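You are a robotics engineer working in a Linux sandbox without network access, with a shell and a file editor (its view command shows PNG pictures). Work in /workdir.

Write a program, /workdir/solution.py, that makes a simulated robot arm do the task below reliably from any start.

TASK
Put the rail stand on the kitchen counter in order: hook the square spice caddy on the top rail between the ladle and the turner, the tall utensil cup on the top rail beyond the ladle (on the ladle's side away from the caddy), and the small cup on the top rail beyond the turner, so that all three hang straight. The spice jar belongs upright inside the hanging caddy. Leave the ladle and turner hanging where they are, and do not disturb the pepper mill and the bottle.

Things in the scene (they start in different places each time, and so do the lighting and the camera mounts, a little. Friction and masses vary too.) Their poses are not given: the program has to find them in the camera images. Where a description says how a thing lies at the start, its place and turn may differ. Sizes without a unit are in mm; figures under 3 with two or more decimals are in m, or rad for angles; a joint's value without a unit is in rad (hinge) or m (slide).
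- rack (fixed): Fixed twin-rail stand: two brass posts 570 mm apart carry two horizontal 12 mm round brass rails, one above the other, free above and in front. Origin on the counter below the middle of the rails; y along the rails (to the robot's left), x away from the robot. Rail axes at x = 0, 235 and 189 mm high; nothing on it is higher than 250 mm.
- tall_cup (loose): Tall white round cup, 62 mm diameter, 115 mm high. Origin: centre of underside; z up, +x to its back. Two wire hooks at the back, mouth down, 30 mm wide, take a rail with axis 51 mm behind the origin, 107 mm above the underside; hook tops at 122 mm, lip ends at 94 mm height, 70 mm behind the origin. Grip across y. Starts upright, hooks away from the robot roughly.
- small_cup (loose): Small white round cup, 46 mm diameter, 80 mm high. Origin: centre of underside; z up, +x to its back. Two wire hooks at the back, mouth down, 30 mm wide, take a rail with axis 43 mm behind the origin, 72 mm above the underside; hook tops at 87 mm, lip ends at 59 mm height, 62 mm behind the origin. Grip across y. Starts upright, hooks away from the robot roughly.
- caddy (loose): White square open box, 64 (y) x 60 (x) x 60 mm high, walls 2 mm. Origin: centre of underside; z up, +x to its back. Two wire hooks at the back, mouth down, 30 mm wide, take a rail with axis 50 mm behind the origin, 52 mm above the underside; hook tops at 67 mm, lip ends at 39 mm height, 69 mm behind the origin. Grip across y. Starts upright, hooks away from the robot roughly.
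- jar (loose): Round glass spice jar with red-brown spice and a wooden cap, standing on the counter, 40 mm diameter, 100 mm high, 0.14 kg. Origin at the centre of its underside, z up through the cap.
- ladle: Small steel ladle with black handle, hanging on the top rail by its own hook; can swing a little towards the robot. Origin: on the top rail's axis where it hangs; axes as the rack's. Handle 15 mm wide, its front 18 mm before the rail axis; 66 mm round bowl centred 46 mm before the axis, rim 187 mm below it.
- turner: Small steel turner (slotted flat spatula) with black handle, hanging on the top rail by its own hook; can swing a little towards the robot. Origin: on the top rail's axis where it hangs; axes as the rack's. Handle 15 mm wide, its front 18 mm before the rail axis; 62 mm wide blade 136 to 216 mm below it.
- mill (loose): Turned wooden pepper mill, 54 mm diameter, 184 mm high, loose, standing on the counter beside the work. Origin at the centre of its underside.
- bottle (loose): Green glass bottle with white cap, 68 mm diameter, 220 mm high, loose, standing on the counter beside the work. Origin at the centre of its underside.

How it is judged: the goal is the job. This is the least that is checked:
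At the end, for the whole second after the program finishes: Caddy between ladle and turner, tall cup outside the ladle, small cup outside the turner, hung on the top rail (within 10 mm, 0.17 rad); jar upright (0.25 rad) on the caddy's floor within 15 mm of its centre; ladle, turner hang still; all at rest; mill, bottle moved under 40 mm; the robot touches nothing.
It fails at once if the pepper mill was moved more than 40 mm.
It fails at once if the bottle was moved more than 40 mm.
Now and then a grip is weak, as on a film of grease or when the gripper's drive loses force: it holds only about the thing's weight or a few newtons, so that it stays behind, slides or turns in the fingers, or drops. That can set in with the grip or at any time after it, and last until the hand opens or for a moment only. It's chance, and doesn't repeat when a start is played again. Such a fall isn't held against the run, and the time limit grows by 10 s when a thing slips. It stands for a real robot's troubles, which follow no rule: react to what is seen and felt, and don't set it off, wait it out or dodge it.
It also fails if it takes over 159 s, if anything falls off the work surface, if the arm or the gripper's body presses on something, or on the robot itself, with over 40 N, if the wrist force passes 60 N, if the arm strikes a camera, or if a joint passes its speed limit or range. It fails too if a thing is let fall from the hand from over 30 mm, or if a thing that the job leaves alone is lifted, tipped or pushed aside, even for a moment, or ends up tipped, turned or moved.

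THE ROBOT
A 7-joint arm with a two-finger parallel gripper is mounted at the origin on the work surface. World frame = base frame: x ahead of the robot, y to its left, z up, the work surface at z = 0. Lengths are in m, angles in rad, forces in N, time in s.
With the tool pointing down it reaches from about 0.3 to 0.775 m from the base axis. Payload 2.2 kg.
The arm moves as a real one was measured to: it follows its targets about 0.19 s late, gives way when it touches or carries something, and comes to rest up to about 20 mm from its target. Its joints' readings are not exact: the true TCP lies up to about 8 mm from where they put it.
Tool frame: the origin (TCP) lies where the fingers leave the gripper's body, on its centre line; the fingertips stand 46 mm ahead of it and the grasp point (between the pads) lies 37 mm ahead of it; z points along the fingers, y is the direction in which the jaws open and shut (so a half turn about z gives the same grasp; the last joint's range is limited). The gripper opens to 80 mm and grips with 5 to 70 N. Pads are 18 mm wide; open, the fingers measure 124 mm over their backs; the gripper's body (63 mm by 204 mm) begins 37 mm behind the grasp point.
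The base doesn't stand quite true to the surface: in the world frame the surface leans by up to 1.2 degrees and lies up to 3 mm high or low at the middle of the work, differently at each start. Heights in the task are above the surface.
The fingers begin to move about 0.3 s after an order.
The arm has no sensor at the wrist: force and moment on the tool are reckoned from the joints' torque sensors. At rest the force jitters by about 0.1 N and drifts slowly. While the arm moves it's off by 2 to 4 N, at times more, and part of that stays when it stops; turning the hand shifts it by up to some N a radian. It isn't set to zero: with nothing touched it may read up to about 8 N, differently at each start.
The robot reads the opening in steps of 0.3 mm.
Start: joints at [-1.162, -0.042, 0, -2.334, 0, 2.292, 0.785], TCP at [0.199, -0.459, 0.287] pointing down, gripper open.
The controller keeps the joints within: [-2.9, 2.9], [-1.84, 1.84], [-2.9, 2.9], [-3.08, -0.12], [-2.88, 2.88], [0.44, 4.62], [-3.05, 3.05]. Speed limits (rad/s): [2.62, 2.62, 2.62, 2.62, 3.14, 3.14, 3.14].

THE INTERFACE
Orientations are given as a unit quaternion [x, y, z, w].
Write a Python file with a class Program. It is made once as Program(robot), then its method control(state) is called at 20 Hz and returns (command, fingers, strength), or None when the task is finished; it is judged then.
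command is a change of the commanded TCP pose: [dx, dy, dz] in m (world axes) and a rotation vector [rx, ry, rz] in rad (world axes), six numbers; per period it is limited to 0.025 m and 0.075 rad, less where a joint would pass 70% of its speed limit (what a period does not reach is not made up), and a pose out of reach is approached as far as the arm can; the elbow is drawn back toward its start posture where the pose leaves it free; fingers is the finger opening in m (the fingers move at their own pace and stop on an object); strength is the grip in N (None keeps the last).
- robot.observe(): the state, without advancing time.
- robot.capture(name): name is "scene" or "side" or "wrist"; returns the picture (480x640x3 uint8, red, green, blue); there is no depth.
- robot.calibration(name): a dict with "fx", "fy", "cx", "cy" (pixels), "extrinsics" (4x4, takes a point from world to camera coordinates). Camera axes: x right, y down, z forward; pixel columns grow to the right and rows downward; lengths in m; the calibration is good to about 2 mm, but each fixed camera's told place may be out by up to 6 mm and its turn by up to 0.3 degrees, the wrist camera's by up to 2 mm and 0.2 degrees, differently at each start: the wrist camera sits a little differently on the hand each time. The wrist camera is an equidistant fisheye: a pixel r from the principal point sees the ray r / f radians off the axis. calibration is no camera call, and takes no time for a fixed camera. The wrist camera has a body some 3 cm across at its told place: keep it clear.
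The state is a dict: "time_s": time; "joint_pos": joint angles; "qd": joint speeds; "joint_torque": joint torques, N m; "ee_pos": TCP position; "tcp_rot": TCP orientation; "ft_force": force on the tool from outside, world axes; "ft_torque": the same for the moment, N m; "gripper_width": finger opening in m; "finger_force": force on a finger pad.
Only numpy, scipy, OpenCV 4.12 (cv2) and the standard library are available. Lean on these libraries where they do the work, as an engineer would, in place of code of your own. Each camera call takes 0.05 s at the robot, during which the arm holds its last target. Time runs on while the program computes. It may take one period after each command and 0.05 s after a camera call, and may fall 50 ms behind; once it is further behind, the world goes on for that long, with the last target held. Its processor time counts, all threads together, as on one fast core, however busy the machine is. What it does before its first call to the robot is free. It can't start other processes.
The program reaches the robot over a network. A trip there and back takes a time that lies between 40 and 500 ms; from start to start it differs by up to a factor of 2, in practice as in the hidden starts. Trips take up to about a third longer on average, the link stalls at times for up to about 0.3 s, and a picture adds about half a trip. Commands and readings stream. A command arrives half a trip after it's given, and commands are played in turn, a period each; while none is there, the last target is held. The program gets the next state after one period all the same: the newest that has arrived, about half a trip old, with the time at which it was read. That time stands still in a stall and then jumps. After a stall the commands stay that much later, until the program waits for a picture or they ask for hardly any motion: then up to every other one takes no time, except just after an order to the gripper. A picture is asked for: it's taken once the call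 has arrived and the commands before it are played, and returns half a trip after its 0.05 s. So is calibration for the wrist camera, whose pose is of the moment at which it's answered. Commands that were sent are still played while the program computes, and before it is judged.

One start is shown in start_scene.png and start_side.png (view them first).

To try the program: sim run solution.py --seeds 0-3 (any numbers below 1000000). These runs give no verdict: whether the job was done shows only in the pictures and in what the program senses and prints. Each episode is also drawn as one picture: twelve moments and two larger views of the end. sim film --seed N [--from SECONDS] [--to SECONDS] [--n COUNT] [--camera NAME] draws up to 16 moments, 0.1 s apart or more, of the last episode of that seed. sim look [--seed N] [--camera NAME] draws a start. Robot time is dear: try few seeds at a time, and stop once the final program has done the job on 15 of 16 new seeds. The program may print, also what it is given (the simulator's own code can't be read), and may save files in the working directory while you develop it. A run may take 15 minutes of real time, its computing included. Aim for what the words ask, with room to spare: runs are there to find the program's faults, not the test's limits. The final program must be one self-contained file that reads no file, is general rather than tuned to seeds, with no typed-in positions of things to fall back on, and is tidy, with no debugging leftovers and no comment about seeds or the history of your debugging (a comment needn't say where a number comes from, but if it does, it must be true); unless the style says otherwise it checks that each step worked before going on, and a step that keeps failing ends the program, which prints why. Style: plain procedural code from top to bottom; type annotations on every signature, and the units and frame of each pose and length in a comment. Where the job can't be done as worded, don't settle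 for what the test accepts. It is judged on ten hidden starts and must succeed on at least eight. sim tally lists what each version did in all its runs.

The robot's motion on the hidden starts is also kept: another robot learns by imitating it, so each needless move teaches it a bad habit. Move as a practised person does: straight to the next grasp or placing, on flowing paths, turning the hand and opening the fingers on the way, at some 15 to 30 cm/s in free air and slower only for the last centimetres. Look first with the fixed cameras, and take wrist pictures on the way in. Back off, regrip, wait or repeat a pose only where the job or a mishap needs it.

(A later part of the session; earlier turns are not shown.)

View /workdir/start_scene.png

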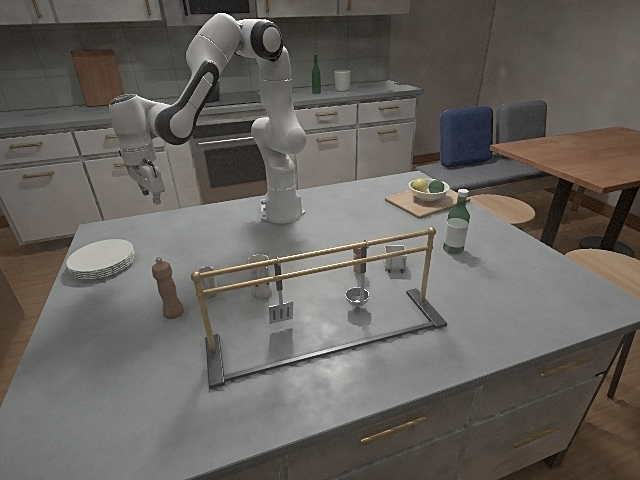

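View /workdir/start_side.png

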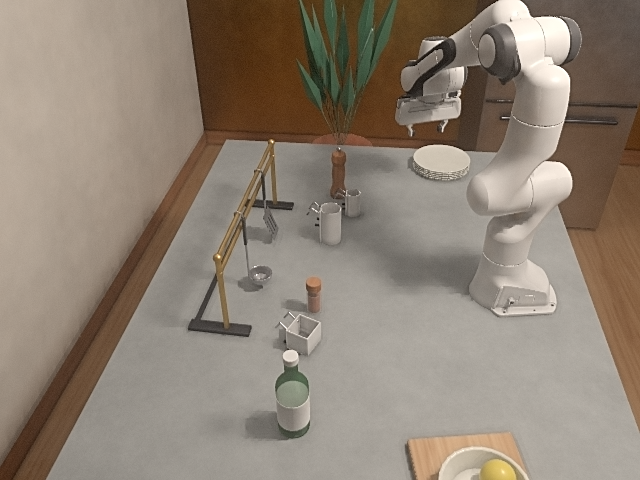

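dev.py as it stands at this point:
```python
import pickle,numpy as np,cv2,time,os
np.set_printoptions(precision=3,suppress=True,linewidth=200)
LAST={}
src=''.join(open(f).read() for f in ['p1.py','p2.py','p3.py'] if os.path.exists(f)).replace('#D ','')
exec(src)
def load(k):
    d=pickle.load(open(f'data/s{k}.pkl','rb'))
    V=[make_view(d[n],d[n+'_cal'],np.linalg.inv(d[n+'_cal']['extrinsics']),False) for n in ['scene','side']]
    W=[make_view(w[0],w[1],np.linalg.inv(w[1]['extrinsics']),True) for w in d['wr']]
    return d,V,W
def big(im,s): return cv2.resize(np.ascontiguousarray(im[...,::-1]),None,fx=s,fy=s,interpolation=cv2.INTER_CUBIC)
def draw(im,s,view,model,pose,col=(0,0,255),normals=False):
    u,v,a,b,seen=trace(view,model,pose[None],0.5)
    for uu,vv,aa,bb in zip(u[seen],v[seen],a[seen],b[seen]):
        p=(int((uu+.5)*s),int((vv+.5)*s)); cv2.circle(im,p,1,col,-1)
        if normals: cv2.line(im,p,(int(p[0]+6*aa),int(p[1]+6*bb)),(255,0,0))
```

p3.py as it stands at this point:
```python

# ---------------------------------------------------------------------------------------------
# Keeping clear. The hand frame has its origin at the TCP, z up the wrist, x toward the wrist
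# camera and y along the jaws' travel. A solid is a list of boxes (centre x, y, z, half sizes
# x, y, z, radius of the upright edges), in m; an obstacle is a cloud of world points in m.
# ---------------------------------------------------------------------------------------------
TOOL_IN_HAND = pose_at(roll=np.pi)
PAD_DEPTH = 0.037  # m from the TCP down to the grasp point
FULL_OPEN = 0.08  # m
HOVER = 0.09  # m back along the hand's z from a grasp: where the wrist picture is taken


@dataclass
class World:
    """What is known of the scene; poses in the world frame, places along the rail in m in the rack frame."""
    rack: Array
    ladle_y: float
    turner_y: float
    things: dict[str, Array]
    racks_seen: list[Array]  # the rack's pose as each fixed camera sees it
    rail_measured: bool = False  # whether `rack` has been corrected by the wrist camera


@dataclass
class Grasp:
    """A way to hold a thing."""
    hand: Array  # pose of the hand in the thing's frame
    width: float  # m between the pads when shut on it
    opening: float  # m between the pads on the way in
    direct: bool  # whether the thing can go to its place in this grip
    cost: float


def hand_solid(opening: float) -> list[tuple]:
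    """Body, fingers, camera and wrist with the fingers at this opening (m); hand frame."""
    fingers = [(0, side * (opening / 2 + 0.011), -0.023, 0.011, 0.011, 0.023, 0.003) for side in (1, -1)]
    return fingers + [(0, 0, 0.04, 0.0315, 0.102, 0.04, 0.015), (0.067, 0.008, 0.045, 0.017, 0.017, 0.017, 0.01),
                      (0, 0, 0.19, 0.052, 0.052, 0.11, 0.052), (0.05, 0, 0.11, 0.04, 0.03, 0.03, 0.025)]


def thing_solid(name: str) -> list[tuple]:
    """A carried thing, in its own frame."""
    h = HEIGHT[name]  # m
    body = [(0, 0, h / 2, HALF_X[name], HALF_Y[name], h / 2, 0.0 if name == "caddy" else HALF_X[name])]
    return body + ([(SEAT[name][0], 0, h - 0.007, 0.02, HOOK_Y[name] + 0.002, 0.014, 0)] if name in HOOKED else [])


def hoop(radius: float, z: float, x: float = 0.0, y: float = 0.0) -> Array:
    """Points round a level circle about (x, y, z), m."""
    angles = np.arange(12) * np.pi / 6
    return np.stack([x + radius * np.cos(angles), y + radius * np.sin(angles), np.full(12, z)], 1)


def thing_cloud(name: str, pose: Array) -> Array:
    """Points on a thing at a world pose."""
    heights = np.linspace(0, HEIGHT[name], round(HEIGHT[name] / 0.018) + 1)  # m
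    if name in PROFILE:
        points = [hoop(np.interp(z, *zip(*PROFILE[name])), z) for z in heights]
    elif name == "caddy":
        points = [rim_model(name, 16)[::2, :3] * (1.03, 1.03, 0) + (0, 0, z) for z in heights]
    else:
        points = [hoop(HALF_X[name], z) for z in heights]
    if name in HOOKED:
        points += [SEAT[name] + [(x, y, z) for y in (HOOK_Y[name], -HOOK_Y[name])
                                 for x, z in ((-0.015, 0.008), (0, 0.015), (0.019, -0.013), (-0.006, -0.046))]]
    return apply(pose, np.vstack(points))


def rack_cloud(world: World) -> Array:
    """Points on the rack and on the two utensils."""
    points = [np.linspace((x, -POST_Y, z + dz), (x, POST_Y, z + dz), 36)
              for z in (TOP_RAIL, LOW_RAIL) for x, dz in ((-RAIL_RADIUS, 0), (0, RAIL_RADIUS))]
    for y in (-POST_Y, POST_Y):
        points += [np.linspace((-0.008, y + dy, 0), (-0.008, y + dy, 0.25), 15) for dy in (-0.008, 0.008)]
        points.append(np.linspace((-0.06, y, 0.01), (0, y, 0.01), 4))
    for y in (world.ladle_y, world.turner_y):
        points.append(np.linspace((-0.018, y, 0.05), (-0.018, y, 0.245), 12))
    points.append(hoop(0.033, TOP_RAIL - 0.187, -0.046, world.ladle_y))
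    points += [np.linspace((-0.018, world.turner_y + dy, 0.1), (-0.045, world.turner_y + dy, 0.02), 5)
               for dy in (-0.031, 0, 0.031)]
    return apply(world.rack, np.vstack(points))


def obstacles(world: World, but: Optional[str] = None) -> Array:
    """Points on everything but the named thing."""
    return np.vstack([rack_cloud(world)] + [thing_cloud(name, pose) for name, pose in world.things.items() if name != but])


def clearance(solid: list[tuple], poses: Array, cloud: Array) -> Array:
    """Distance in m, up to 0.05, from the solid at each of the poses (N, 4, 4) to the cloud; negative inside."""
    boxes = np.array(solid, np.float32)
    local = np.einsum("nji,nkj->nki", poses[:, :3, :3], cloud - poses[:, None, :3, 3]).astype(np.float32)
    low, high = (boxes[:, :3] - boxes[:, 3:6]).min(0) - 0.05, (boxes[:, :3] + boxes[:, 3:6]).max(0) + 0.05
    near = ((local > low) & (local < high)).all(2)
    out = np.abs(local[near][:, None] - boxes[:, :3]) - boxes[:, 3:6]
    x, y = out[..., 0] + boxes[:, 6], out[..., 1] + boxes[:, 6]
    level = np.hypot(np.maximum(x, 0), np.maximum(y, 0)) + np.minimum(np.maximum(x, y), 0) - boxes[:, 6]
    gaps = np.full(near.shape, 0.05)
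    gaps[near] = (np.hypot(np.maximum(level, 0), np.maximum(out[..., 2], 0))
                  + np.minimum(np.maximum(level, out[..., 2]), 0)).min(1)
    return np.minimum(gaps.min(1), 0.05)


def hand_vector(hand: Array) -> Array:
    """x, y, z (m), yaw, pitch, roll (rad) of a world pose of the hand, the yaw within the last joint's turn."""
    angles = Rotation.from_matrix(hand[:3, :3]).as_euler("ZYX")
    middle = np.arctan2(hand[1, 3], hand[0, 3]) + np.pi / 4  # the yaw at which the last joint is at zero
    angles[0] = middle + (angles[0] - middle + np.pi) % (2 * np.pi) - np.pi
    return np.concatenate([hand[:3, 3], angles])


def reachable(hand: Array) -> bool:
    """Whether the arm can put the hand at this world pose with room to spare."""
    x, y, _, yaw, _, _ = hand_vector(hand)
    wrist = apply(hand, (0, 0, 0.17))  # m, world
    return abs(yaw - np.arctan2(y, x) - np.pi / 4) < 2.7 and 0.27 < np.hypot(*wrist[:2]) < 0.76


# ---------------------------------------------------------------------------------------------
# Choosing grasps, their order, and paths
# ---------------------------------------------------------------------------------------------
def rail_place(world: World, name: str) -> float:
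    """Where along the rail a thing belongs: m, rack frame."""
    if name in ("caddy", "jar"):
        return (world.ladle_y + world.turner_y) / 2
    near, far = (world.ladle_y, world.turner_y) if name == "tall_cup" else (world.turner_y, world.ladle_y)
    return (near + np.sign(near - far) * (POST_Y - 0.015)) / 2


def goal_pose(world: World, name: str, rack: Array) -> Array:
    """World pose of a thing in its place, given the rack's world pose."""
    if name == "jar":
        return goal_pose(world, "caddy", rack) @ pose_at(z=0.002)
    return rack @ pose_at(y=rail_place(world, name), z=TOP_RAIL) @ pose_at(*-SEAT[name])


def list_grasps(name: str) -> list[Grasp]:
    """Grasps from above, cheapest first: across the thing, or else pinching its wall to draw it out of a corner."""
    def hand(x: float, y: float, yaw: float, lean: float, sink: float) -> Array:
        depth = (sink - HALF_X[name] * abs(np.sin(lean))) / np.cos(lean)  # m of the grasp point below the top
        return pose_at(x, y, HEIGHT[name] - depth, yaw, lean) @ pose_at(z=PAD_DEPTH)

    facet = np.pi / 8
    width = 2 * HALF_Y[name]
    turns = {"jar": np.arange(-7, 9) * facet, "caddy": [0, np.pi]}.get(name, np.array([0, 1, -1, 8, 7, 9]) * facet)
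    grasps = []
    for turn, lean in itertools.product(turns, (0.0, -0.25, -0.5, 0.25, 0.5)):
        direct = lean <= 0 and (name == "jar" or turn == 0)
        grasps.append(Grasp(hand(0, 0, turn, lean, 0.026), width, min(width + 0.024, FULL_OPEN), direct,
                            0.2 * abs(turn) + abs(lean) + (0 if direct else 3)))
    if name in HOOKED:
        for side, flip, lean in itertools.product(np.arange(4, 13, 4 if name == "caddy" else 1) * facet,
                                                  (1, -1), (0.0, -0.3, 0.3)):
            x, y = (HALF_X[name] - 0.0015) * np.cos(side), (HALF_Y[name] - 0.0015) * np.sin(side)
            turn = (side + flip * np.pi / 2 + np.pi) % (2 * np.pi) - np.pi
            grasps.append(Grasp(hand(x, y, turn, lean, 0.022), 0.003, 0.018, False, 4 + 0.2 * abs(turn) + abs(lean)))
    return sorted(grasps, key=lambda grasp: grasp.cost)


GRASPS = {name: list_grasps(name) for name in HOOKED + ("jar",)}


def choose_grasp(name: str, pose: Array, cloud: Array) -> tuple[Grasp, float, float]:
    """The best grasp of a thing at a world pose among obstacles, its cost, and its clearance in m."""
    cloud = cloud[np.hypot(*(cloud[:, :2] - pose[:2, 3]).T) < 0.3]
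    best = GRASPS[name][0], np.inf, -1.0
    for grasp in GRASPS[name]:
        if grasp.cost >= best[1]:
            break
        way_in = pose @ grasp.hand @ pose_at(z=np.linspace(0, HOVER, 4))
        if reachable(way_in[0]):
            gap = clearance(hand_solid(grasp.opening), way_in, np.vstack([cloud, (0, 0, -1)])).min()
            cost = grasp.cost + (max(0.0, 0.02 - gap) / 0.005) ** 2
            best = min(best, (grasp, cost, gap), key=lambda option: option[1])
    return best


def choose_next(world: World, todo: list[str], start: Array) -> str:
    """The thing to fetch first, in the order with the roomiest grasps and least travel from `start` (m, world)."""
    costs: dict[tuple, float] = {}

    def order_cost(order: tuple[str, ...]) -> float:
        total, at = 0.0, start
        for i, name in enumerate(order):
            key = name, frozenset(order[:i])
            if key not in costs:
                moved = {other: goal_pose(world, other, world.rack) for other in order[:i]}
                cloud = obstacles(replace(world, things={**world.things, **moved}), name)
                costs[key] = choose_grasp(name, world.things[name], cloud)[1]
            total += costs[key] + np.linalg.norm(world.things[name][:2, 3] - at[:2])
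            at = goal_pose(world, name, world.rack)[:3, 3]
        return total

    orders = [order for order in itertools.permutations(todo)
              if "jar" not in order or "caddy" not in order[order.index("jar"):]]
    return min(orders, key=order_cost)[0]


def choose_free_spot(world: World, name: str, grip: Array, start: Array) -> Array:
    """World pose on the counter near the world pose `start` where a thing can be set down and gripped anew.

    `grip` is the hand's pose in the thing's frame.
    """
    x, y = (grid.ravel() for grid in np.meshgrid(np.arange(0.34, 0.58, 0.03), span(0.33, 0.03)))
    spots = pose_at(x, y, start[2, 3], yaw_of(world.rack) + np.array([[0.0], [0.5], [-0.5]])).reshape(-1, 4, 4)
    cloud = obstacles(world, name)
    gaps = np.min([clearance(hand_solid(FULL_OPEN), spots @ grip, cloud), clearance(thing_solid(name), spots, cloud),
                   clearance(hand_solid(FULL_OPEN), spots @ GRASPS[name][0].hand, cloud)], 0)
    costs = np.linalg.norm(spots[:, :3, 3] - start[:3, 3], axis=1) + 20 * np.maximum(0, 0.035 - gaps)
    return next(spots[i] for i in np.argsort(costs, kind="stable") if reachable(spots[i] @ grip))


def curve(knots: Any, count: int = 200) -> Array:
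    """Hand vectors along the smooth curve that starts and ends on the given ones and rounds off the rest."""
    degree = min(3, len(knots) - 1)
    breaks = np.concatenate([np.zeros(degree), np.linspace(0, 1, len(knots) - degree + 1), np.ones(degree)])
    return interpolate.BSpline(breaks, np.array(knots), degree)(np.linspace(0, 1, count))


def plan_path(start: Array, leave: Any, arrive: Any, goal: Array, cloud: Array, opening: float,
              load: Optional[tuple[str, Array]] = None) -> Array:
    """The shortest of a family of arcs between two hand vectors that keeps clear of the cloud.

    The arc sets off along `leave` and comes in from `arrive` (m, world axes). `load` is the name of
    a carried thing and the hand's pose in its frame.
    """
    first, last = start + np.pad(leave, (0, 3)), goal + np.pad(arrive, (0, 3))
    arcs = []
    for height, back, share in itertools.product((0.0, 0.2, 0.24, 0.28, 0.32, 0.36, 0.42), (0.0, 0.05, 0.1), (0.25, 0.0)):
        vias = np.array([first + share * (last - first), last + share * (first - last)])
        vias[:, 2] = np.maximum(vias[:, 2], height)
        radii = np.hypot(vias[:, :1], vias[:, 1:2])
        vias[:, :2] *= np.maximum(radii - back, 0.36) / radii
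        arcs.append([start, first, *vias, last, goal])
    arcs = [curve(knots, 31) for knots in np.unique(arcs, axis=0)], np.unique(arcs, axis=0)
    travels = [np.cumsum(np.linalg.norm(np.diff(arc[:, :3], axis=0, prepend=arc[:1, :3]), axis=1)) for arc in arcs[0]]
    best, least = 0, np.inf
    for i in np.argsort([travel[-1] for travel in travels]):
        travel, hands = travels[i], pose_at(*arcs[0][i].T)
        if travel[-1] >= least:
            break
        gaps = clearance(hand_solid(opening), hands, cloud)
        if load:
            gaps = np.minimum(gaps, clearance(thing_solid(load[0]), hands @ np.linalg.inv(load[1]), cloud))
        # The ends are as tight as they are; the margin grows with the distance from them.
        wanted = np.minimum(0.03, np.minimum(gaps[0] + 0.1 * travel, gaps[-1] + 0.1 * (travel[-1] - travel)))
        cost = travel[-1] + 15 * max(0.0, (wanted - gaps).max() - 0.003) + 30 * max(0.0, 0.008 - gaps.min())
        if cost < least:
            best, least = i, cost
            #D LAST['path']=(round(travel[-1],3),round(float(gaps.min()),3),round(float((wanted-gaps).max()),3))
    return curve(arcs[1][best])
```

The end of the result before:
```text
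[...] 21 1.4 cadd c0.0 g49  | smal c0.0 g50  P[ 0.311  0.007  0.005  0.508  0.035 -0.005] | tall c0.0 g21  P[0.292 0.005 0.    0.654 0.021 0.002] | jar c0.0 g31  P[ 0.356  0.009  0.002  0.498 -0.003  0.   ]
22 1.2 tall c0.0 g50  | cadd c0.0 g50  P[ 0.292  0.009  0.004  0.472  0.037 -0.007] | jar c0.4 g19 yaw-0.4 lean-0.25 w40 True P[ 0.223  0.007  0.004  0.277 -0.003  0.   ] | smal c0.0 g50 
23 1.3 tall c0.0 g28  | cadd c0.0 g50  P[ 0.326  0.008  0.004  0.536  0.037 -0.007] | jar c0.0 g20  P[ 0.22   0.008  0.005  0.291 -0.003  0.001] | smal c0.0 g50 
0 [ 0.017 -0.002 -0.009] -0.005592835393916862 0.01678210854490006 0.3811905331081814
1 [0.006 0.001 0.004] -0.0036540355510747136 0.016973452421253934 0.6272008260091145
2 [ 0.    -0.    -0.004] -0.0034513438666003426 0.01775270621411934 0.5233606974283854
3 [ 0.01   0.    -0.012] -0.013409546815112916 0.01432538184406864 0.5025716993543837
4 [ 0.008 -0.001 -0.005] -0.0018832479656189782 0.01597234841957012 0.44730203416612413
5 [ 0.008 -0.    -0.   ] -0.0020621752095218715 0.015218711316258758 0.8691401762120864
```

```bash
cd /workdir; python3 - <<'E'
s=open('p3.py').read()
def rep(a,b):
    global s
    assert a in s,a
    s=s.replace(a,b)
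rep('''        direct = lean <= 0 and (name == "jar" or turn == 0)
        grasps.append(Grasp(hand(0, 0, turn, lean, 0.026), width, min(width + 0.024, FULL_OPEN), direct,
                            0.2 * abs(turn) + abs(lean) + (0 if direct else 3)))''','''        direct = lean <= 0 and (name == "jar" or abs(turn) < 0.5)
        cost = abs(lean) + (0.2 if name == "jar" else 1.5) * min(abs(turn), 1.0) + 0.1 * abs(turn)
        grasps.append(Grasp(hand(0, 0, turn, lean, 0.025 if turn == 0 else 0.022), width,
                            min(width + 0.026, FULL_OPEN), direct, cost + (0 if direct else REGRIP_COST)))''')
rep('''            grasps.append(Grasp(hand(x, y, turn, lean, 0.022), 0.003, 0.018, False, 4 + 0.2 * abs(turn) + abs(lean)))''','''            direct = lean <= 0 and abs(turn) < 0.1
            grasps.append(Grasp(hand(x, y, turn, lean, 0.022), 0.003, 0.018, direct,
                                2 + 0.2 * abs(turn) + abs(lean) + (0 if direct else REGRIP_COST)))''')
rep('''HOVER = 0.09''','''REGRIP_COST = 3.0  # of having to set a thing down on the way; a grasp's lean costs 1 per rad
HOVER = 0.09''')
rep('''def choose_grasp(name: str, pose: Array, cloud: Array) -> tuple[Grasp, float, float]:
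    """The best grasp of a thing at a world pose among obstacles, its cost, and its clearance in m."""
    cloud = cloud[np.hypot(*(cloud[:, :2] - pose[:2, 3]).T) < 0.3]
''','''def choose_grasp(world: World, name: str) -> tuple[Grasp, float, float]:
    """The best grasp of a thing where it stands, its cost, and its clearance in m."""
    pose, goal, cloud = world.things[name], goal_pose(world, name, world.rack), obstacles(world, name)
''')
rep('''            gap = clearance(hand_solid(grasp.opening), way_in, np.vstack([cloud, (0, 0, -1)])).min()
''','''            solid = hand_solid(grasp.opening)
            if grasp.direct and name in HOOKED and clearance(solid, (goal @ grasp.hand)[None], cloud)[0] < 0.006:
                grasp = replace(grasp, direct=False, cost=grasp.cost + REGRIP_COST)
            gap = clearance(solid, way_in, cloud).min()
''')
rep('''                cloud = obstacles(replace(world, things={**world.things, **moved}), name)
                costs[key] = choose_grasp(name, world.things[name], cloud)[1]''','''                costs[key] = choose_grasp(replace(world, things={**world.things, **moved}), name)[1]''')
rep('''    arcs = []
    for height''','''    family = []
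    for height''')
rep("        arcs.append([start, first","        family.append([start, first")
rep('''    arcs = [curve(knots, 31) for knots in np.unique(arcs, axis=0)], np.unique(arcs, axis=0)
''','''    family = np.unique(family, axis=0)
    arcs = [curve(knots, 31) for knots in family]
''')
rep("in arcs[0]]","in arcs]");rep("arcs[0][i]","arcs[i]");rep("arcs[1][best]","family[best]")
rep('''    local = np.einsum("nji,nkj->nki", poses[:, :3, :3], cloud - poses[:, None, :3, 3]).astype(np.float32)''','''    local = ((cloud - poses[:, None, :3, 3]) @ poses[:, :3, :3]).astype(np.float32)''')
open('p3.py','w').write(s)
E
cat > p4.py <<'E'

# ---------------------------------------------------------------------------------------------
# Moving the arm. Each step of the job is a generator that yields one command per period.
# ---------------------------------------------------------------------------------------------
PERIOD = 0.05  # s
LAG = 0.19  # s by which the arm follows its targets
LINK_PERIODS = 4  # periods until a command shows in the state
TURN_LENGTH = 0.24  # m of travel that one rad of turning counts for
GRIP = 40.0  # N
METRIC = np.array([1, 1, 1, TURN_LENGTH, TURN_LENGTH, TURN_LENGTH])
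Steps = Generator[tuple, None, Any]


class Trouble(Exception):
    """The job cannot go on; the message says why."""


@dataclass
class Arm:
    """The robot, with what has been asked of it. Hand vectors are in m and rad, world frame."""
    robot: Any
    state: dict
    wanted: Array  # hand vector that the arm should be at
    sent: Array  # hand vector last commanded: `wanted` with lead and droop made up for
    expected: list[Array]  # where the commands should have brought the hand, one per period
    droop: Array  # how far the hand settles from its command
    mount: Array  # pose of the wrist camera in the hand frame
    lens: dict  # the wrist camera's calibration
    fingers: float = FULL_OPEN  # m, ordered opening
    read_at: float = -1.0  # s, time of the last state used for `droop`


def hand_pose(state: dict) -> Array:
    """World pose of the hand as the robot reads it."""
    pose = pose_at(*state["ee_pos"])
    pose[:3, :3] = Rotation.from_quat(state["tcp_rot"]).as_matrix()
    return pose @ TOOL_IN_HAND


def connect(robot: Any) -> Arm:
    """Start from where the arm rests."""
    lens = robot.calibration("wrist")
    state = robot.observe()
    hand = hand_pose(state)
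    here = hand_vector(hand)
    return Arm(robot, state, here, here, [here] * (LINK_PERIODS + 1), np.zeros(6),
               np.linalg.inv(lens["extrinsics"] @ hand), lens)


def step(arm: Arm, wanted: Array, trim: bool = False) -> tuple:
    """The command for one period; with `trim`, also learn how far the arm settles off its commands."""
    speed = np.linalg.norm((arm.expected[1] - arm.expected[0]) * METRIC) / PERIOD  # m/s
    if trim and arm.state["time_s"] > arm.read_at:
        off = hand_vector(hand_pose(arm.state)) - arm.expected[0]
        arm.droop = np.clip(arm.droop + 0.15 / (1 + (speed / 0.04) ** 2) * (off - arm.droop), -0.02 / METRIC, 0.02 / METRIC)
    arm.read_at = arm.state["time_s"]
    target = wanted + (wanted - arm.wanted) * (0.5 * LAG / PERIOD) - arm.droop
    move = target - arm.sent
    target = arm.sent + move / max(1.0, np.linalg.norm(move[:3]) / 0.024, np.linalg.norm(move[3:]) / 0.07)
    turn = Rotation.from_euler("ZYX", target[3:]) * Rotation.from_euler("ZYX", arm.sent[3:]).inv()
    command = np.concatenate([target[:3] - arm.sent[:3], turn.as_rotvec()])
    arm.expected = arm.expected[1:] + [arm.expected[-1] + (target - arm.expected[-1]) * PERIOD / (LAG + PERIOD / 2)]
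    arm.wanted, arm.sent = wanted, target
    return command, arm.fingers, GRIP


def hold(arm: Arm, periods: int) -> Steps:
    """Stay where the arm is."""
    for _ in range(periods):
        yield step(arm, arm.wanted)


def timed(path: Array, speed: float, last_speed: float) -> Array:
    """Hand vectors, one per period, along a path at up to `speed`, ending at about `last_speed` (m/s)."""
    moves = np.diff(path * METRIC, axis=0)
    lengths = np.linalg.norm(moves, axis=1) + 1e-9
    along = np.concatenate([[0], np.cumsum(lengths)])
    bends = np.pad(np.linalg.norm(np.diff(moves / lengths[:, None], axis=0), axis=1) / lengths[1:], 1) + 1e-6
    speeds = np.minimum(np.minimum(speed, np.sqrt(0.7 / bends)), last_speed + 4.0 * (along[-1] - along))
    speeds[0] = 0.01
    # No more than 0.6 m/s2, speeding up or slowing down.
    speeds = np.sqrt((speeds[None] ** 2 + 1.2 * np.abs(along[None] - along[:, None])).min(1))
    times = np.concatenate([[0], np.cumsum(2 * lengths / (speeds[1:] + speeds[:-1]))])
    reached = np.interp(np.arange(0, times[-1] + 2 * PERIOD, PERIOD), times, along)
    return interpolate.interp1d(along, path, axis=0)(np.clip(ndimage.uniform_filter1d(reached, 3), 0, along[-1]))


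def follow(arm: Arm, path: Array, speed: float = 0.28, last_speed: float = 0.05, trim: bool = False,
           stop: Optional[Callable[[dict], bool]] = None) -> Steps:
    """Move along a path of hand vectors; returns False if `stop` cut the move short."""
    for wanted in timed(path, speed, last_speed):
        if stop and stop(arm.state):
            return False
        yield step(arm, wanted, trim)
    return True


def pushed(arm: Arm, limit: float) -> Callable[[dict], bool]:
    """A test of whether the force on the hand has changed by more than `limit` (N) from what it is now."""
    before = arm.state["ft_force"]
    return lambda state: bool(np.linalg.norm(state["ft_force"] - before) > limit)


def miss(arm: Arm) -> Array:
    """From where the hand should be to where it is: m, world axes."""
    return arm.state["ee_pos"] - arm.wanted[:3]


def move_in(arm: Arm, knots: list[Array], speed: float, tolerance: float) -> Steps:
    """Go carefully through hand vectors to within `tolerance` (m) of the last; returns False on meeting something."""
    blocked = pushed(arm, 12.0)
    if not (yield from follow(arm, curve([arm.wanted] + knots), speed, 0.02, True, blocked)):
        return False
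    for _ in range(16):
        if blocked(arm.state) or np.linalg.norm(miss(arm)) < tolerance:
            break
        yield step(arm, arm.wanted, True)
    #D print('      in',round(arm.state['time_s'],2),'wait',_,'miss',miss(arm)*1000,'droop',arm.droop*1000,'F',arm.state['ft_force'])
    return not blocked(arm.state)


def set_fingers(arm: Arm, opening: float) -> Steps:
    """Order an opening (m) and wait until the fingers have reached it or are pressing on something."""
    closing = opening < arm.fingers
    arm.fingers = opening
    for _ in range(40):
        before = arm.state
        yield step(arm, arm.wanted)
        width, force = arm.state["gripper_width"], arm.state["finger_force"]
        if closing and force > 1.0 and before["finger_force"] > 1.0 and abs(width - before["gripper_width"]) < 0.0005:
            return
        if (width < 0.0005) if closing else (width > opening - 0.008):
            return


def wrist_view(arm: Arm) -> Steps:
    """Let the hand come to rest and take a wrist picture; returns the view."""
    yield from hold(arm, 3)
    picture = arm.robot.capture("wrist")
    arm.state = arm.robot.observe()
    arm.expected = [arm.sent] * len(arm.expected)
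    return make_view(picture, arm.lens, hand_pose(arm.state) @ arm.mount, True)


def fixed_views(arm: Arm) -> list[View]:
    """Pictures from the two fixed cameras."""
    lenses = {name: arm.robot.calibration(name) for name in ("scene", "side")}
    return [make_view(arm.robot.capture(name), lens, np.linalg.inv(lens["extrinsics"]), False)
            for name, lens in lenses.items()]


# ---------------------------------------------------------------------------------------------
# The job
# ---------------------------------------------------------------------------------------------
ATTEMPTS = 5  # per thing


def survey(arm: Arm) -> World:
    """Find everything with the fixed cameras."""
    views = fixed_views(arm)
    rack, score = find_rack(views)
    if score < 0.3:
        raise Trouble("the rack is not to be seen")
    seen = [polish([view], rack_model(24), rack, 1.5, x=0.003, y=0.003, yaw=0.005, roll=0.005)[0] for view in views]
    ladle_y, turner_y, score = find_utensils(views, seen)
    if score < 0.3:
        raise Trouble("the ladle and the turner are not both to be seen")
    for view, pose in zip(views, seen):
        cover_rack(view, pose)
    found = find_things(views, ["bottle", "mill", "tall_cup", "jar", "small_cup", "caddy"], rack)
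    for name, (_, score) in found.items():
        if score < 0.08:
            raise Trouble(f"the {name} is not to be seen")
    return World(rack, ladle_y, turner_y, {name: pose for name, (pose, _) in found.items()}, seen)


def travel(arm: Arm, world: World, goal: Array, opening: float) -> Steps:
    """Take the empty hand to a world pose, setting the fingers to `opening` (m) once they are clear."""
    hand = pose_at(*arm.wanted)
    cloud = obstacles(world)
    hemmed_in = clearance(hand_solid(arm.fingers), hand[None], cloud)[0] < 0.015
    leave = hand[:3, 2] * 0.06 if hemmed_in else np.zeros(3)
    path = plan_path(arm.wanted, leave, goal[:3, 2] * 0.02, hand_vector(goal), cloud, max(opening, arm.fingers))
    #D print('      travel',LAST['path'])
    for i, wanted in enumerate(timed(path, 0.28, 0.05)):
        if i >= 8 or not hemmed_in:
            arm.fingers = opening
        yield step(arm, wanted)
    arm.fingers = opening


def look_at(arm: Arm, world: World, name: str) -> Steps:
    """Go above a thing and measure it with the wrist camera; returns whether it was seen."""
    grasp, _, _ = choose_grasp(world, name)
    yield from travel(arm, world, world.things[name] @ grasp.hand @ pose_at(z=HOVER), grasp.opening)
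    view = yield from wrist_view(arm)
    pose, score = see_standing(view, name, world.things[name])
    #D print('  look',name,round(arm.state['time_s'],1),round(score,2),(pose-world.things[name])[:3,3]*1000,pose[:3,3],round(yaw_of(world.things[name]),2),round(yaw_of(pose),2)); SHOW(view,name,pose)
    if score < 0.35:
        return False
    # Most of the difference is between the cameras, and so holds for the thing's neighbours too.
    shift = pose_at(*(pose - world.things[name])[:3, 3])
    if not world.rail_measured:
        world.rack = shift @ world.rack
        world.things = {other: shift @ where for other, where in world.things.items()}
    world.things[name] = pose
    return True


def pick(arm: Arm, world: World, name: str) -> Steps:
    """Grip the thing that has just been measured; returns the grasp, or None."""
    grasp, _, gap = choose_grasp(world, name)
    #D print('      grasp',hand_vector(grasp.hand),grasp.width,grasp.direct,round(gap,3))
    if gap < 0.003:
        raise Trouble(f"there is no room to grip the {name}")
    hand = world.things[name] @ grasp.hand
    above = hand_vector(hand @ pose_at(z=HOVER))
    if np.abs(above - arm.wanted)[3:].max() > 0.3 or abs(grasp.opening - arm.fingers) > 0.002:
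        yield from travel(arm, world, pose_at(*above), grasp.opening)
        yield from hold(arm, 6 if abs(arm.state["gripper_width"] - grasp.opening) > 0.02 else 0)
    knots = [hand_vector(hand @ pose_at(z=back)) for back in (0.07, 0.055, 0.03, 0.0)]
    if not (yield from move_in(arm, knots, 0.15, 0.004)):
        print(f"the hand met something on the way to the {name}")
        return None
    yield from set_fingers(arm, 0.0)
    #D print('      gripped',round(arm.state['time_s'],2),arm.state['gripper_width'],arm.state['finger_force'],miss(arm)*1000)
    if abs(arm.state["gripper_width"] - grasp.width) > 0.005 or arm.state["gripper_width"] < 0.001:
        print(f"the fingers did not shut on the {name} as they should")
        yield from set_fingers(arm, grasp.opening)
        return None
    # The jaws centre the thing between them; otherwise it keeps its place.
    thing = np.linalg.inv(hand_pose(arm.state)) @ world.things[name]  # hand frame
    thing[1, 3] = np.linalg.inv(grasp.hand)[1, 3]
    return replace(grasp, hand=np.linalg.inv(thing), width=arm.state["gripper_width"])


def lost(grasp: Grasp) -> Callable[[dict], bool]:
    """A test of whether the thing has left the fingers."""
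    return lambda state: state["gripper_width"] < max(grasp.width - 0.012, 0.4 * grasp.width)


def carry(arm: Arm, world: World, name: str, grasp: Grasp, goal: Array, arrive: Any) -> Steps:
    """Take the held thing to a world pose, coming in from `arrive` (m, world axes); returns whether it is still held."""
    leave = pose_at(*arm.wanted)[:3, 2] * 0.07
    path = plan_path(arm.wanted, leave, arrive, hand_vector(goal @ grasp.hand), obstacles(world, name), grasp.width,
                     (name, grasp.hand))
    #D print('      carry',LAST['path'])
    return (yield from follow(arm, path, 0.25, stop=lost(grasp)))


def let_go(arm: Arm, grasp: Grasp) -> Steps:
    """Open the fingers a little wider than the thing."""
    yield from set_fingers(arm, grasp.opening)


def set_down(arm: Arm, world: World, name: str, grasp: Grasp) -> Steps:
    """Stand the held thing on a free spot of the counter, where it can be gripped anew."""
    spot = choose_free_spot(world, name, grasp.hand, world.things[name])
    leave = pose_at(*arm.wanted)[:3, 2] * 0.05
    goal = hand_vector(pose_at(z=0.002) @ spot @ grasp.hand)
    path = plan_path(arm.wanted, leave, (0, 0, 0.05), goal, obstacles(world, name), grasp.width, (name, grasp.hand))
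    #D print('      set down',spot[:3,3],LAST['path'])
    blocked, dropped = pushed(arm, 15.0), lost(grasp)
    yield from follow(arm, path, 0.2, 0.02, True, lambda state: blocked(state) or dropped(state))
    yield from hold(arm, 2)
    if dropped(arm.state):
        return False
    yield from let_go(arm, grasp)
    world.things[name] = spot
    return True


def hang(arm: Arm, world: World, name: str, grasp: Grasp) -> Steps:
    """Hook the held thing on the top rail; returns whether it was let go there."""
    def over_seat(x: float, z: float) -> Array:
        return goal_pose(world, name, world.rack) @ pose_at(x, 0, z)  # m, axes of the rack

    if not (yield from carry(arm, world, name, grasp, over_seat(-0.03, 0.052), (-0.03, 0, 0))):
        return False
    view = yield from wrist_view(arm)
    hand = hand_pose(arm.state)
    held, score = see_held(view, name, hand @ np.linalg.inv(grasp.hand))
    rack, rail_score = see_rail(view, world.rack, rail_place(world, name))
    #D print('  hang',name,round(arm.state['time_s'],1),'held',round(score,2),hand_vector(grasp.hand@np.linalg.inv(hand)@held)*1000,'rail',round(rail_score,2),(rack-world.rack)[:3,3]*1000,rack[2,3],yaw_of(rack)-yaw_of(world.rack)); SHOW(view,name,held,rack)
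    if lost(grasp)(arm.state):
        return False
    if rail_score > 0.25:
        world.rack, world.rail_measured = rack, True
    grasp = replace(grasp, hand=np.linalg.inv(held) @ hand)
    knots = [hand_vector(over_seat(x, z) @ grasp.hand) for x, z in ((-0.003, 0.036), (-0.003, 0.018), (-0.0015, 0.0))]
    yield from move_in(arm, knots, 0.08, 0.003)
    if lost(grasp)(arm.state):
        return False
    yield from let_go(arm, grasp)
    #D print('      released',round(arm.state['time_s'],2),miss(arm)*1000,arm.state['ft_force'])
    world.things[name] = goal_pose(world, name, world.rack)
    return True


def stand_in_caddy(arm: Arm, world: World, grasp: Grasp) -> Steps:
    """Lower the held jar onto the hanging caddy's floor; returns whether it was let go there."""
    # The jar is round: take the turn of it that puts the camera over the caddy's back.
    grasp = replace(grasp, hand=pose_at(yaw=-yaw_of(grasp.hand)) @ grasp.hand)
    above = world.things["caddy"] @ pose_at(z=HEIGHT["caddy"] + 0.035)
    if not (yield from carry(arm, world, "jar", grasp, above, (-0.03, 0, 0))):
        return False
    view = yield from wrist_view(arm)
    hand = hand_pose(arm.state)
    held, score = see_held(view, "jar", hand @ np.linalg.inv(grasp.hand))
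    cover(view, "jar", held)
    caddy, caddy_score = see_hung(view, "caddy", world.things["caddy"])
    #D print('  jar',round(arm.state['time_s'],1),'held',round(score,2),hand_vector(grasp.hand@np.linalg.inv(hand)@held)*1000,'caddy',round(caddy_score,2),(caddy-world.things['caddy'])[:3,3]*1000); SHOW(view,'jar',held); SHOW(view,'caddy',caddy)
    if lost(grasp)(arm.state):
        return False
    grasp = replace(grasp, hand=np.linalg.inv(held) @ hand)
    knots = [hand_vector(caddy @ pose_at(z=z) @ grasp.hand) for z in (0.08, 0.06, 0.03, 0.003)]
    yield from move_in(arm, knots, 0.12, 0.003)
    if lost(grasp)(arm.state):
        return False
    yield from let_go(arm, grasp)
    #D print('      released',round(arm.state['time_s'],2),miss(arm)*1000,arm.state['ft_force'])
    world.things["jar"] = caddy @ pose_at(z=0.002)
    return True


def job(arm: Arm) -> Steps:
    """The whole task."""
    world = survey(arm)
    todo = list(GRASPS)
    while todo:
        name = choose_next(world, todo, arm.wanted)
        if not (yield from look_at(arm, world, name)):
            raise Trouble("not seen")
        grasp = yield from pick(arm, world, name)
        if grasp is None:
            raise Trouble("no grip")
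        if not grasp.direct:
            if not (yield from set_down(arm, world, name, grasp)):
                raise Trouble("lost")
            continue
        if not (yield from stand_in_caddy(arm, world, grasp) if name == "jar" else hang(arm, world, name, grasp)):
            yield from hold(arm, 30)
            #D fixed_views(arm); yield from wrist_view(arm)
            raise Trouble("lost")
        todo.remove(name)
    yield from travel(arm, world, pose_at(-0.08, 0, 0.06) @ pose_at(*arm.wanted), FULL_OPEN)
    yield from hold(arm, 4)
    views = fixed_views(arm)
    #D for name in GRASPS: print('  check',name,[np.r_[s,(p-goal_pose(world,name,r))[:3,3]*1000] for v,r in zip(views,world.racks_seen) for p,s in [see_hung(v,name,goal_pose(world,name,r))]])


class Program:
    """Runs the job, one command per call."""

    def __init__(self, robot: Any) -> None:
        self.arm = connect(robot)
        self.steps = job(self.arm)

    def control(self, state: dict) -> Optional[tuple]:
        self.arm.state = state
        try:
            return next(self.steps, None)
        except Trouble as trouble:
            print(f"stopped: {trouble}")
            return None
E
cat > tail.py <<'E'

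import pickle, os
np.set_printoptions(precision=2,suppress=True,linewidth=200)
LAST={}; REC={'log':[],'pics':[],'show':[]}
def SHOW(view,name,pose,rack=None): REC['show'].append((len(REC['pics'])-1,view.camera,name,pose,rack))
class Proxy:
    def __init__(s,r): s.r=r
    def observe(s): return s.r.observe()
    def calibration(s,n):
        c=s.r.calibration(n); REC[n]=c; return c
    def capture(s,n):
        im=s.r.capture(n); REC['pics'].append((n,im,s.r.observe())); return im
Inner=Program
class Program(Inner):
    def __init__(s,r): Inner.__init__(s,Proxy(r))
    def control(s,st):
        try: c=Inner.control(s,st)
        except Exception:
            import traceback; print(traceback.format_exc()); c=None
        REC['log'].append((st,s.arm.wanted,s.arm.sent,s.arm.fingers))
        if c is None:
            key=int(abs(REC['scene']['extrinsics'][0,3])*1e7)
            pickle.dump(REC,open(f'/workdir/rec/{key}.pkl','wb')); print('REC',key)
        return c
E
mkdir -p rec
cat > build.py <<'E'
import re
src=''.join(open(f'p{i}.py').read() for i in (1,2,3,4))
open('debug.py','w').write(src.replace('#D ','')+open('tail.py').read())
open('solution.py','w').write(re.sub(r'(?m)^ *#[DX] .*\n','',src))
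E
cat > run.sh <<'E'
#!/bin/bash
python3 build.py
sim run debug.py --seeds $1 > last.txt
python3 - <<'P'
import re,os
t=open('last.txt').read(); print(t)
for b in re.split(r'(?m)^(?=seed \d+:)',t):
    m=re.match(r'seed (\d+):',b); k=re.search(r'REC (\d+)',b)
    if m and k: os.replace(f'rec/{k[1]}.pkl',f'rec/s{m[1]}.pkl'); open(f'rec/s{m[1]}.txt','w').write(b)
P
E
chmod +x run.sh
cat > show.py <<'E'
from dev import *
import sys
ims=[]
for k in sys.argv[1:]:
    R=pickle.load(open(f'rec/s{k}.pkl','rb')); D={}
    for i,(n,im,st) in enumerate(R['pics']):
        if n=='wrist': D[i]=big(im,1); cv2.putText(D[i],'s%s t%.1f'%(k,st['time_s']),(5,470),0,.7,(0,255,255))
    for i,cam,name,pose,rack in R['show']:
        if i not in D: continue
        v=make_view(R['pics'][i][1],R['wrist'],cam,True)
        draw(D[i],1,v,np.vstack([rim_model(name,48),hook_model(name) if name in HOOKED else wall_model(name)]),pose)
        if rack is not None: draw(D[i],1,v,rack_model(120),rack,(255,0,0))
    ims+=list(D.values())
while len(ims)%3: ims.append(ims[0]*0)
cv2.imwrite('m1.png',np.vstack([np.hstack(ims[i:i+3]) for i in range(0,len(ims),3)]))
E
time ./run.sh 5; python3 show.py 5
```

View /workdir/m1.png

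```text
seed 5: ran (43.18 s, 1.99 s of it while the program computed)
  peaks (forces smoothed over 0.04 s; joint_speed as a share of its limit): {'wrist_N': 14.01, 'joint_speed': 0.31}
  printed:
          travel (np.float64(0.272), 0.05, -0.02)
          hooks 0.61
      look caddy 4.7 0.91 [ 4.67 -8.74  1.88] [ 0.39 -0.32 -0.  ] 0.15 0.21
          grasp [0.   0.   0.07 0.   0.   0.  ] 0.064 True 0.05
          in 5.86 wait 1 miss [-2.27  1.91  1.25] droop [ -2.78   3.08  -0.93 -16.69  -3.51  10.38] F [-1.77 -6.59  0.38]
          gripped 6.61 0.06375600000000001 40.000779032707214 [ 0.44 -0.21  0.52]
          carry (np.float64(0.495), 0.034, -0.004)
      hang caddy 9.6 held 0.39 [ -5.96  -2.64   6.79  25.64 143.23   3.63] rail 0.57 [ 1.93 -0.04 -6.47] -0.006707990612175696 0.016087155141535504
          released 11.44 [ 1.85 -1.04 10.56] [-1.46 -4.74 -0.11]
          travel (np.float64(0.235), 0.005, 0.003)
          hooks 0.66
      look tall_cup 13.6 0.75 [ 0.73  2.79 -1.71] [ 0.53  0.06 -0.  ] 0.12 0.16
          grasp [0.   0.   0.13 0.   0.   0.  ] 0.062 True 0.036
          in 14.82 wait 2 miss [-2.27 -0.42  2.48] droop [ -1.13  -0.08  -3.73 -11.56   5.72  -0.76] F [-2.68 -6.62  1.7 ]
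          gripped 15.57 0.06223800000000001 39.982430746313184 [-2.   -0.21  1.9 ]
          carry (np.float64(0.267), 0.034, -0.004)
      hang tall_cup 17.7 held 0.48 [  -7.77    0.95    8.95 6271.21   91.93   -0.75] rail 0.64 [ 4.02 -0.11  3.9 ] -0.0028052258284450293 -0.00026361941358984953
          released 19.58 [-2.48 -0.67 10.93] [-0.85 -5.38  1.44]
          travel (np.float64(0.365), 0.003, 0.0)
      look jar 22.0 0.67 [ 1.12 15.55  8.3 ] [0.44 0.39 0.01] 0.0 0.0
          grasp [-0.01  0.    0.12  6.28 -0.25  0.  ] 0.04 True 0.031
          in 23.71 wait 4 miss [-1.16 -3.46  1.34] droop [-2.68 -3.54 -3.74  7.2   9.65 -3.42] F [-4.27 -7.1  -1.48]
          gripped 24.55 0.03921500000000001 39.93825143203139 [ 0.12 -0.44  3.67]
          carry (np.float64(0.595), 0.028, 0.002)
      jar 27.9 held 0.34 [  -3.34    2.14  -24.99 6283.19    0.     -0.  ] caddy 0.03 [-5.59 20.65 -3.88]
          in 29.35 wait 2 miss [1.44 0.41 2.06] droop [ 0.12 -0.38 -7.01  4.66  0.07 -8.54] F [-4.01 -5.16 -2.46]
          released 30.05 [2.98 0.7  1.83] [-4.09 -6.79 -0.22]
          travel (np.float64(0.33), 0.015, 0.0)
          hooks 0.49
      look small_cup 32.4 0.78 [-1.51  3.47 -2.75] [ 0.51 -0.16 -0.01] 0.24 0.27
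          grasp [0.   0.   0.09 0.   0.   0.  ] 0.046 True 0.05
          in 34.43 wait 15 miss [-0.9   0.83  4.99] droop [ -3.97   2.11  -0.23 -14.66  10.69  -6.41] F [-0.97 -5.77 -0.43]
          gripped 35.38 0.04579300000000001 39.99643048038706 [-0.    0.82  1.42]
          carry (np.float64(0.277), 0.034, -0.004)
      hang small_cup 37.7 held 0.37 [  -3.2     0.83    3.63 6238.2    44.35    0.01] rail 0.59 [-9.48  0.26  3.26] 0.00045621117565139424 1.415201157317636e-06
          in 38.97 wait 1 miss [-2.28  0.99  0.48] droop [-3.71  0.59 -5.31  6.88 -4.82  8.84] F [-2.27 -4.06 -1.87]
          released 39.67 [-0.06  0.95  1.66] [-2.69 -6.38 -1.33]
          travel (np.float64(0.144), 0.005, 0.0)
      check tall_cup [array([ 0.33, -3.4 , -9.16,  4.99]), array([  0.22,  -4.31, -18.24,  -5.17])]
      check small_cup [array([ 0.36, -3.21, -3.39,  0.43]), array([ 0.31,  3.18, -8.65, -5.17])]
      check caddy [array([ 0.04, 10.14, 17.6 , -8.16]), array([  0.09,   5.27, -21.05,  -1.03])]
      check jar [array([ 0.02, -9.34, -8.71,  5.98]), array([ 0.09, 11.84, 21.36,  6.03])]
    REC 1659209
seed 5 drawn, picture: /workdir/pics/film_27_5.png
1 run


real	0m52.124s
user	0m0.081s
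sys	0m0.020s
```

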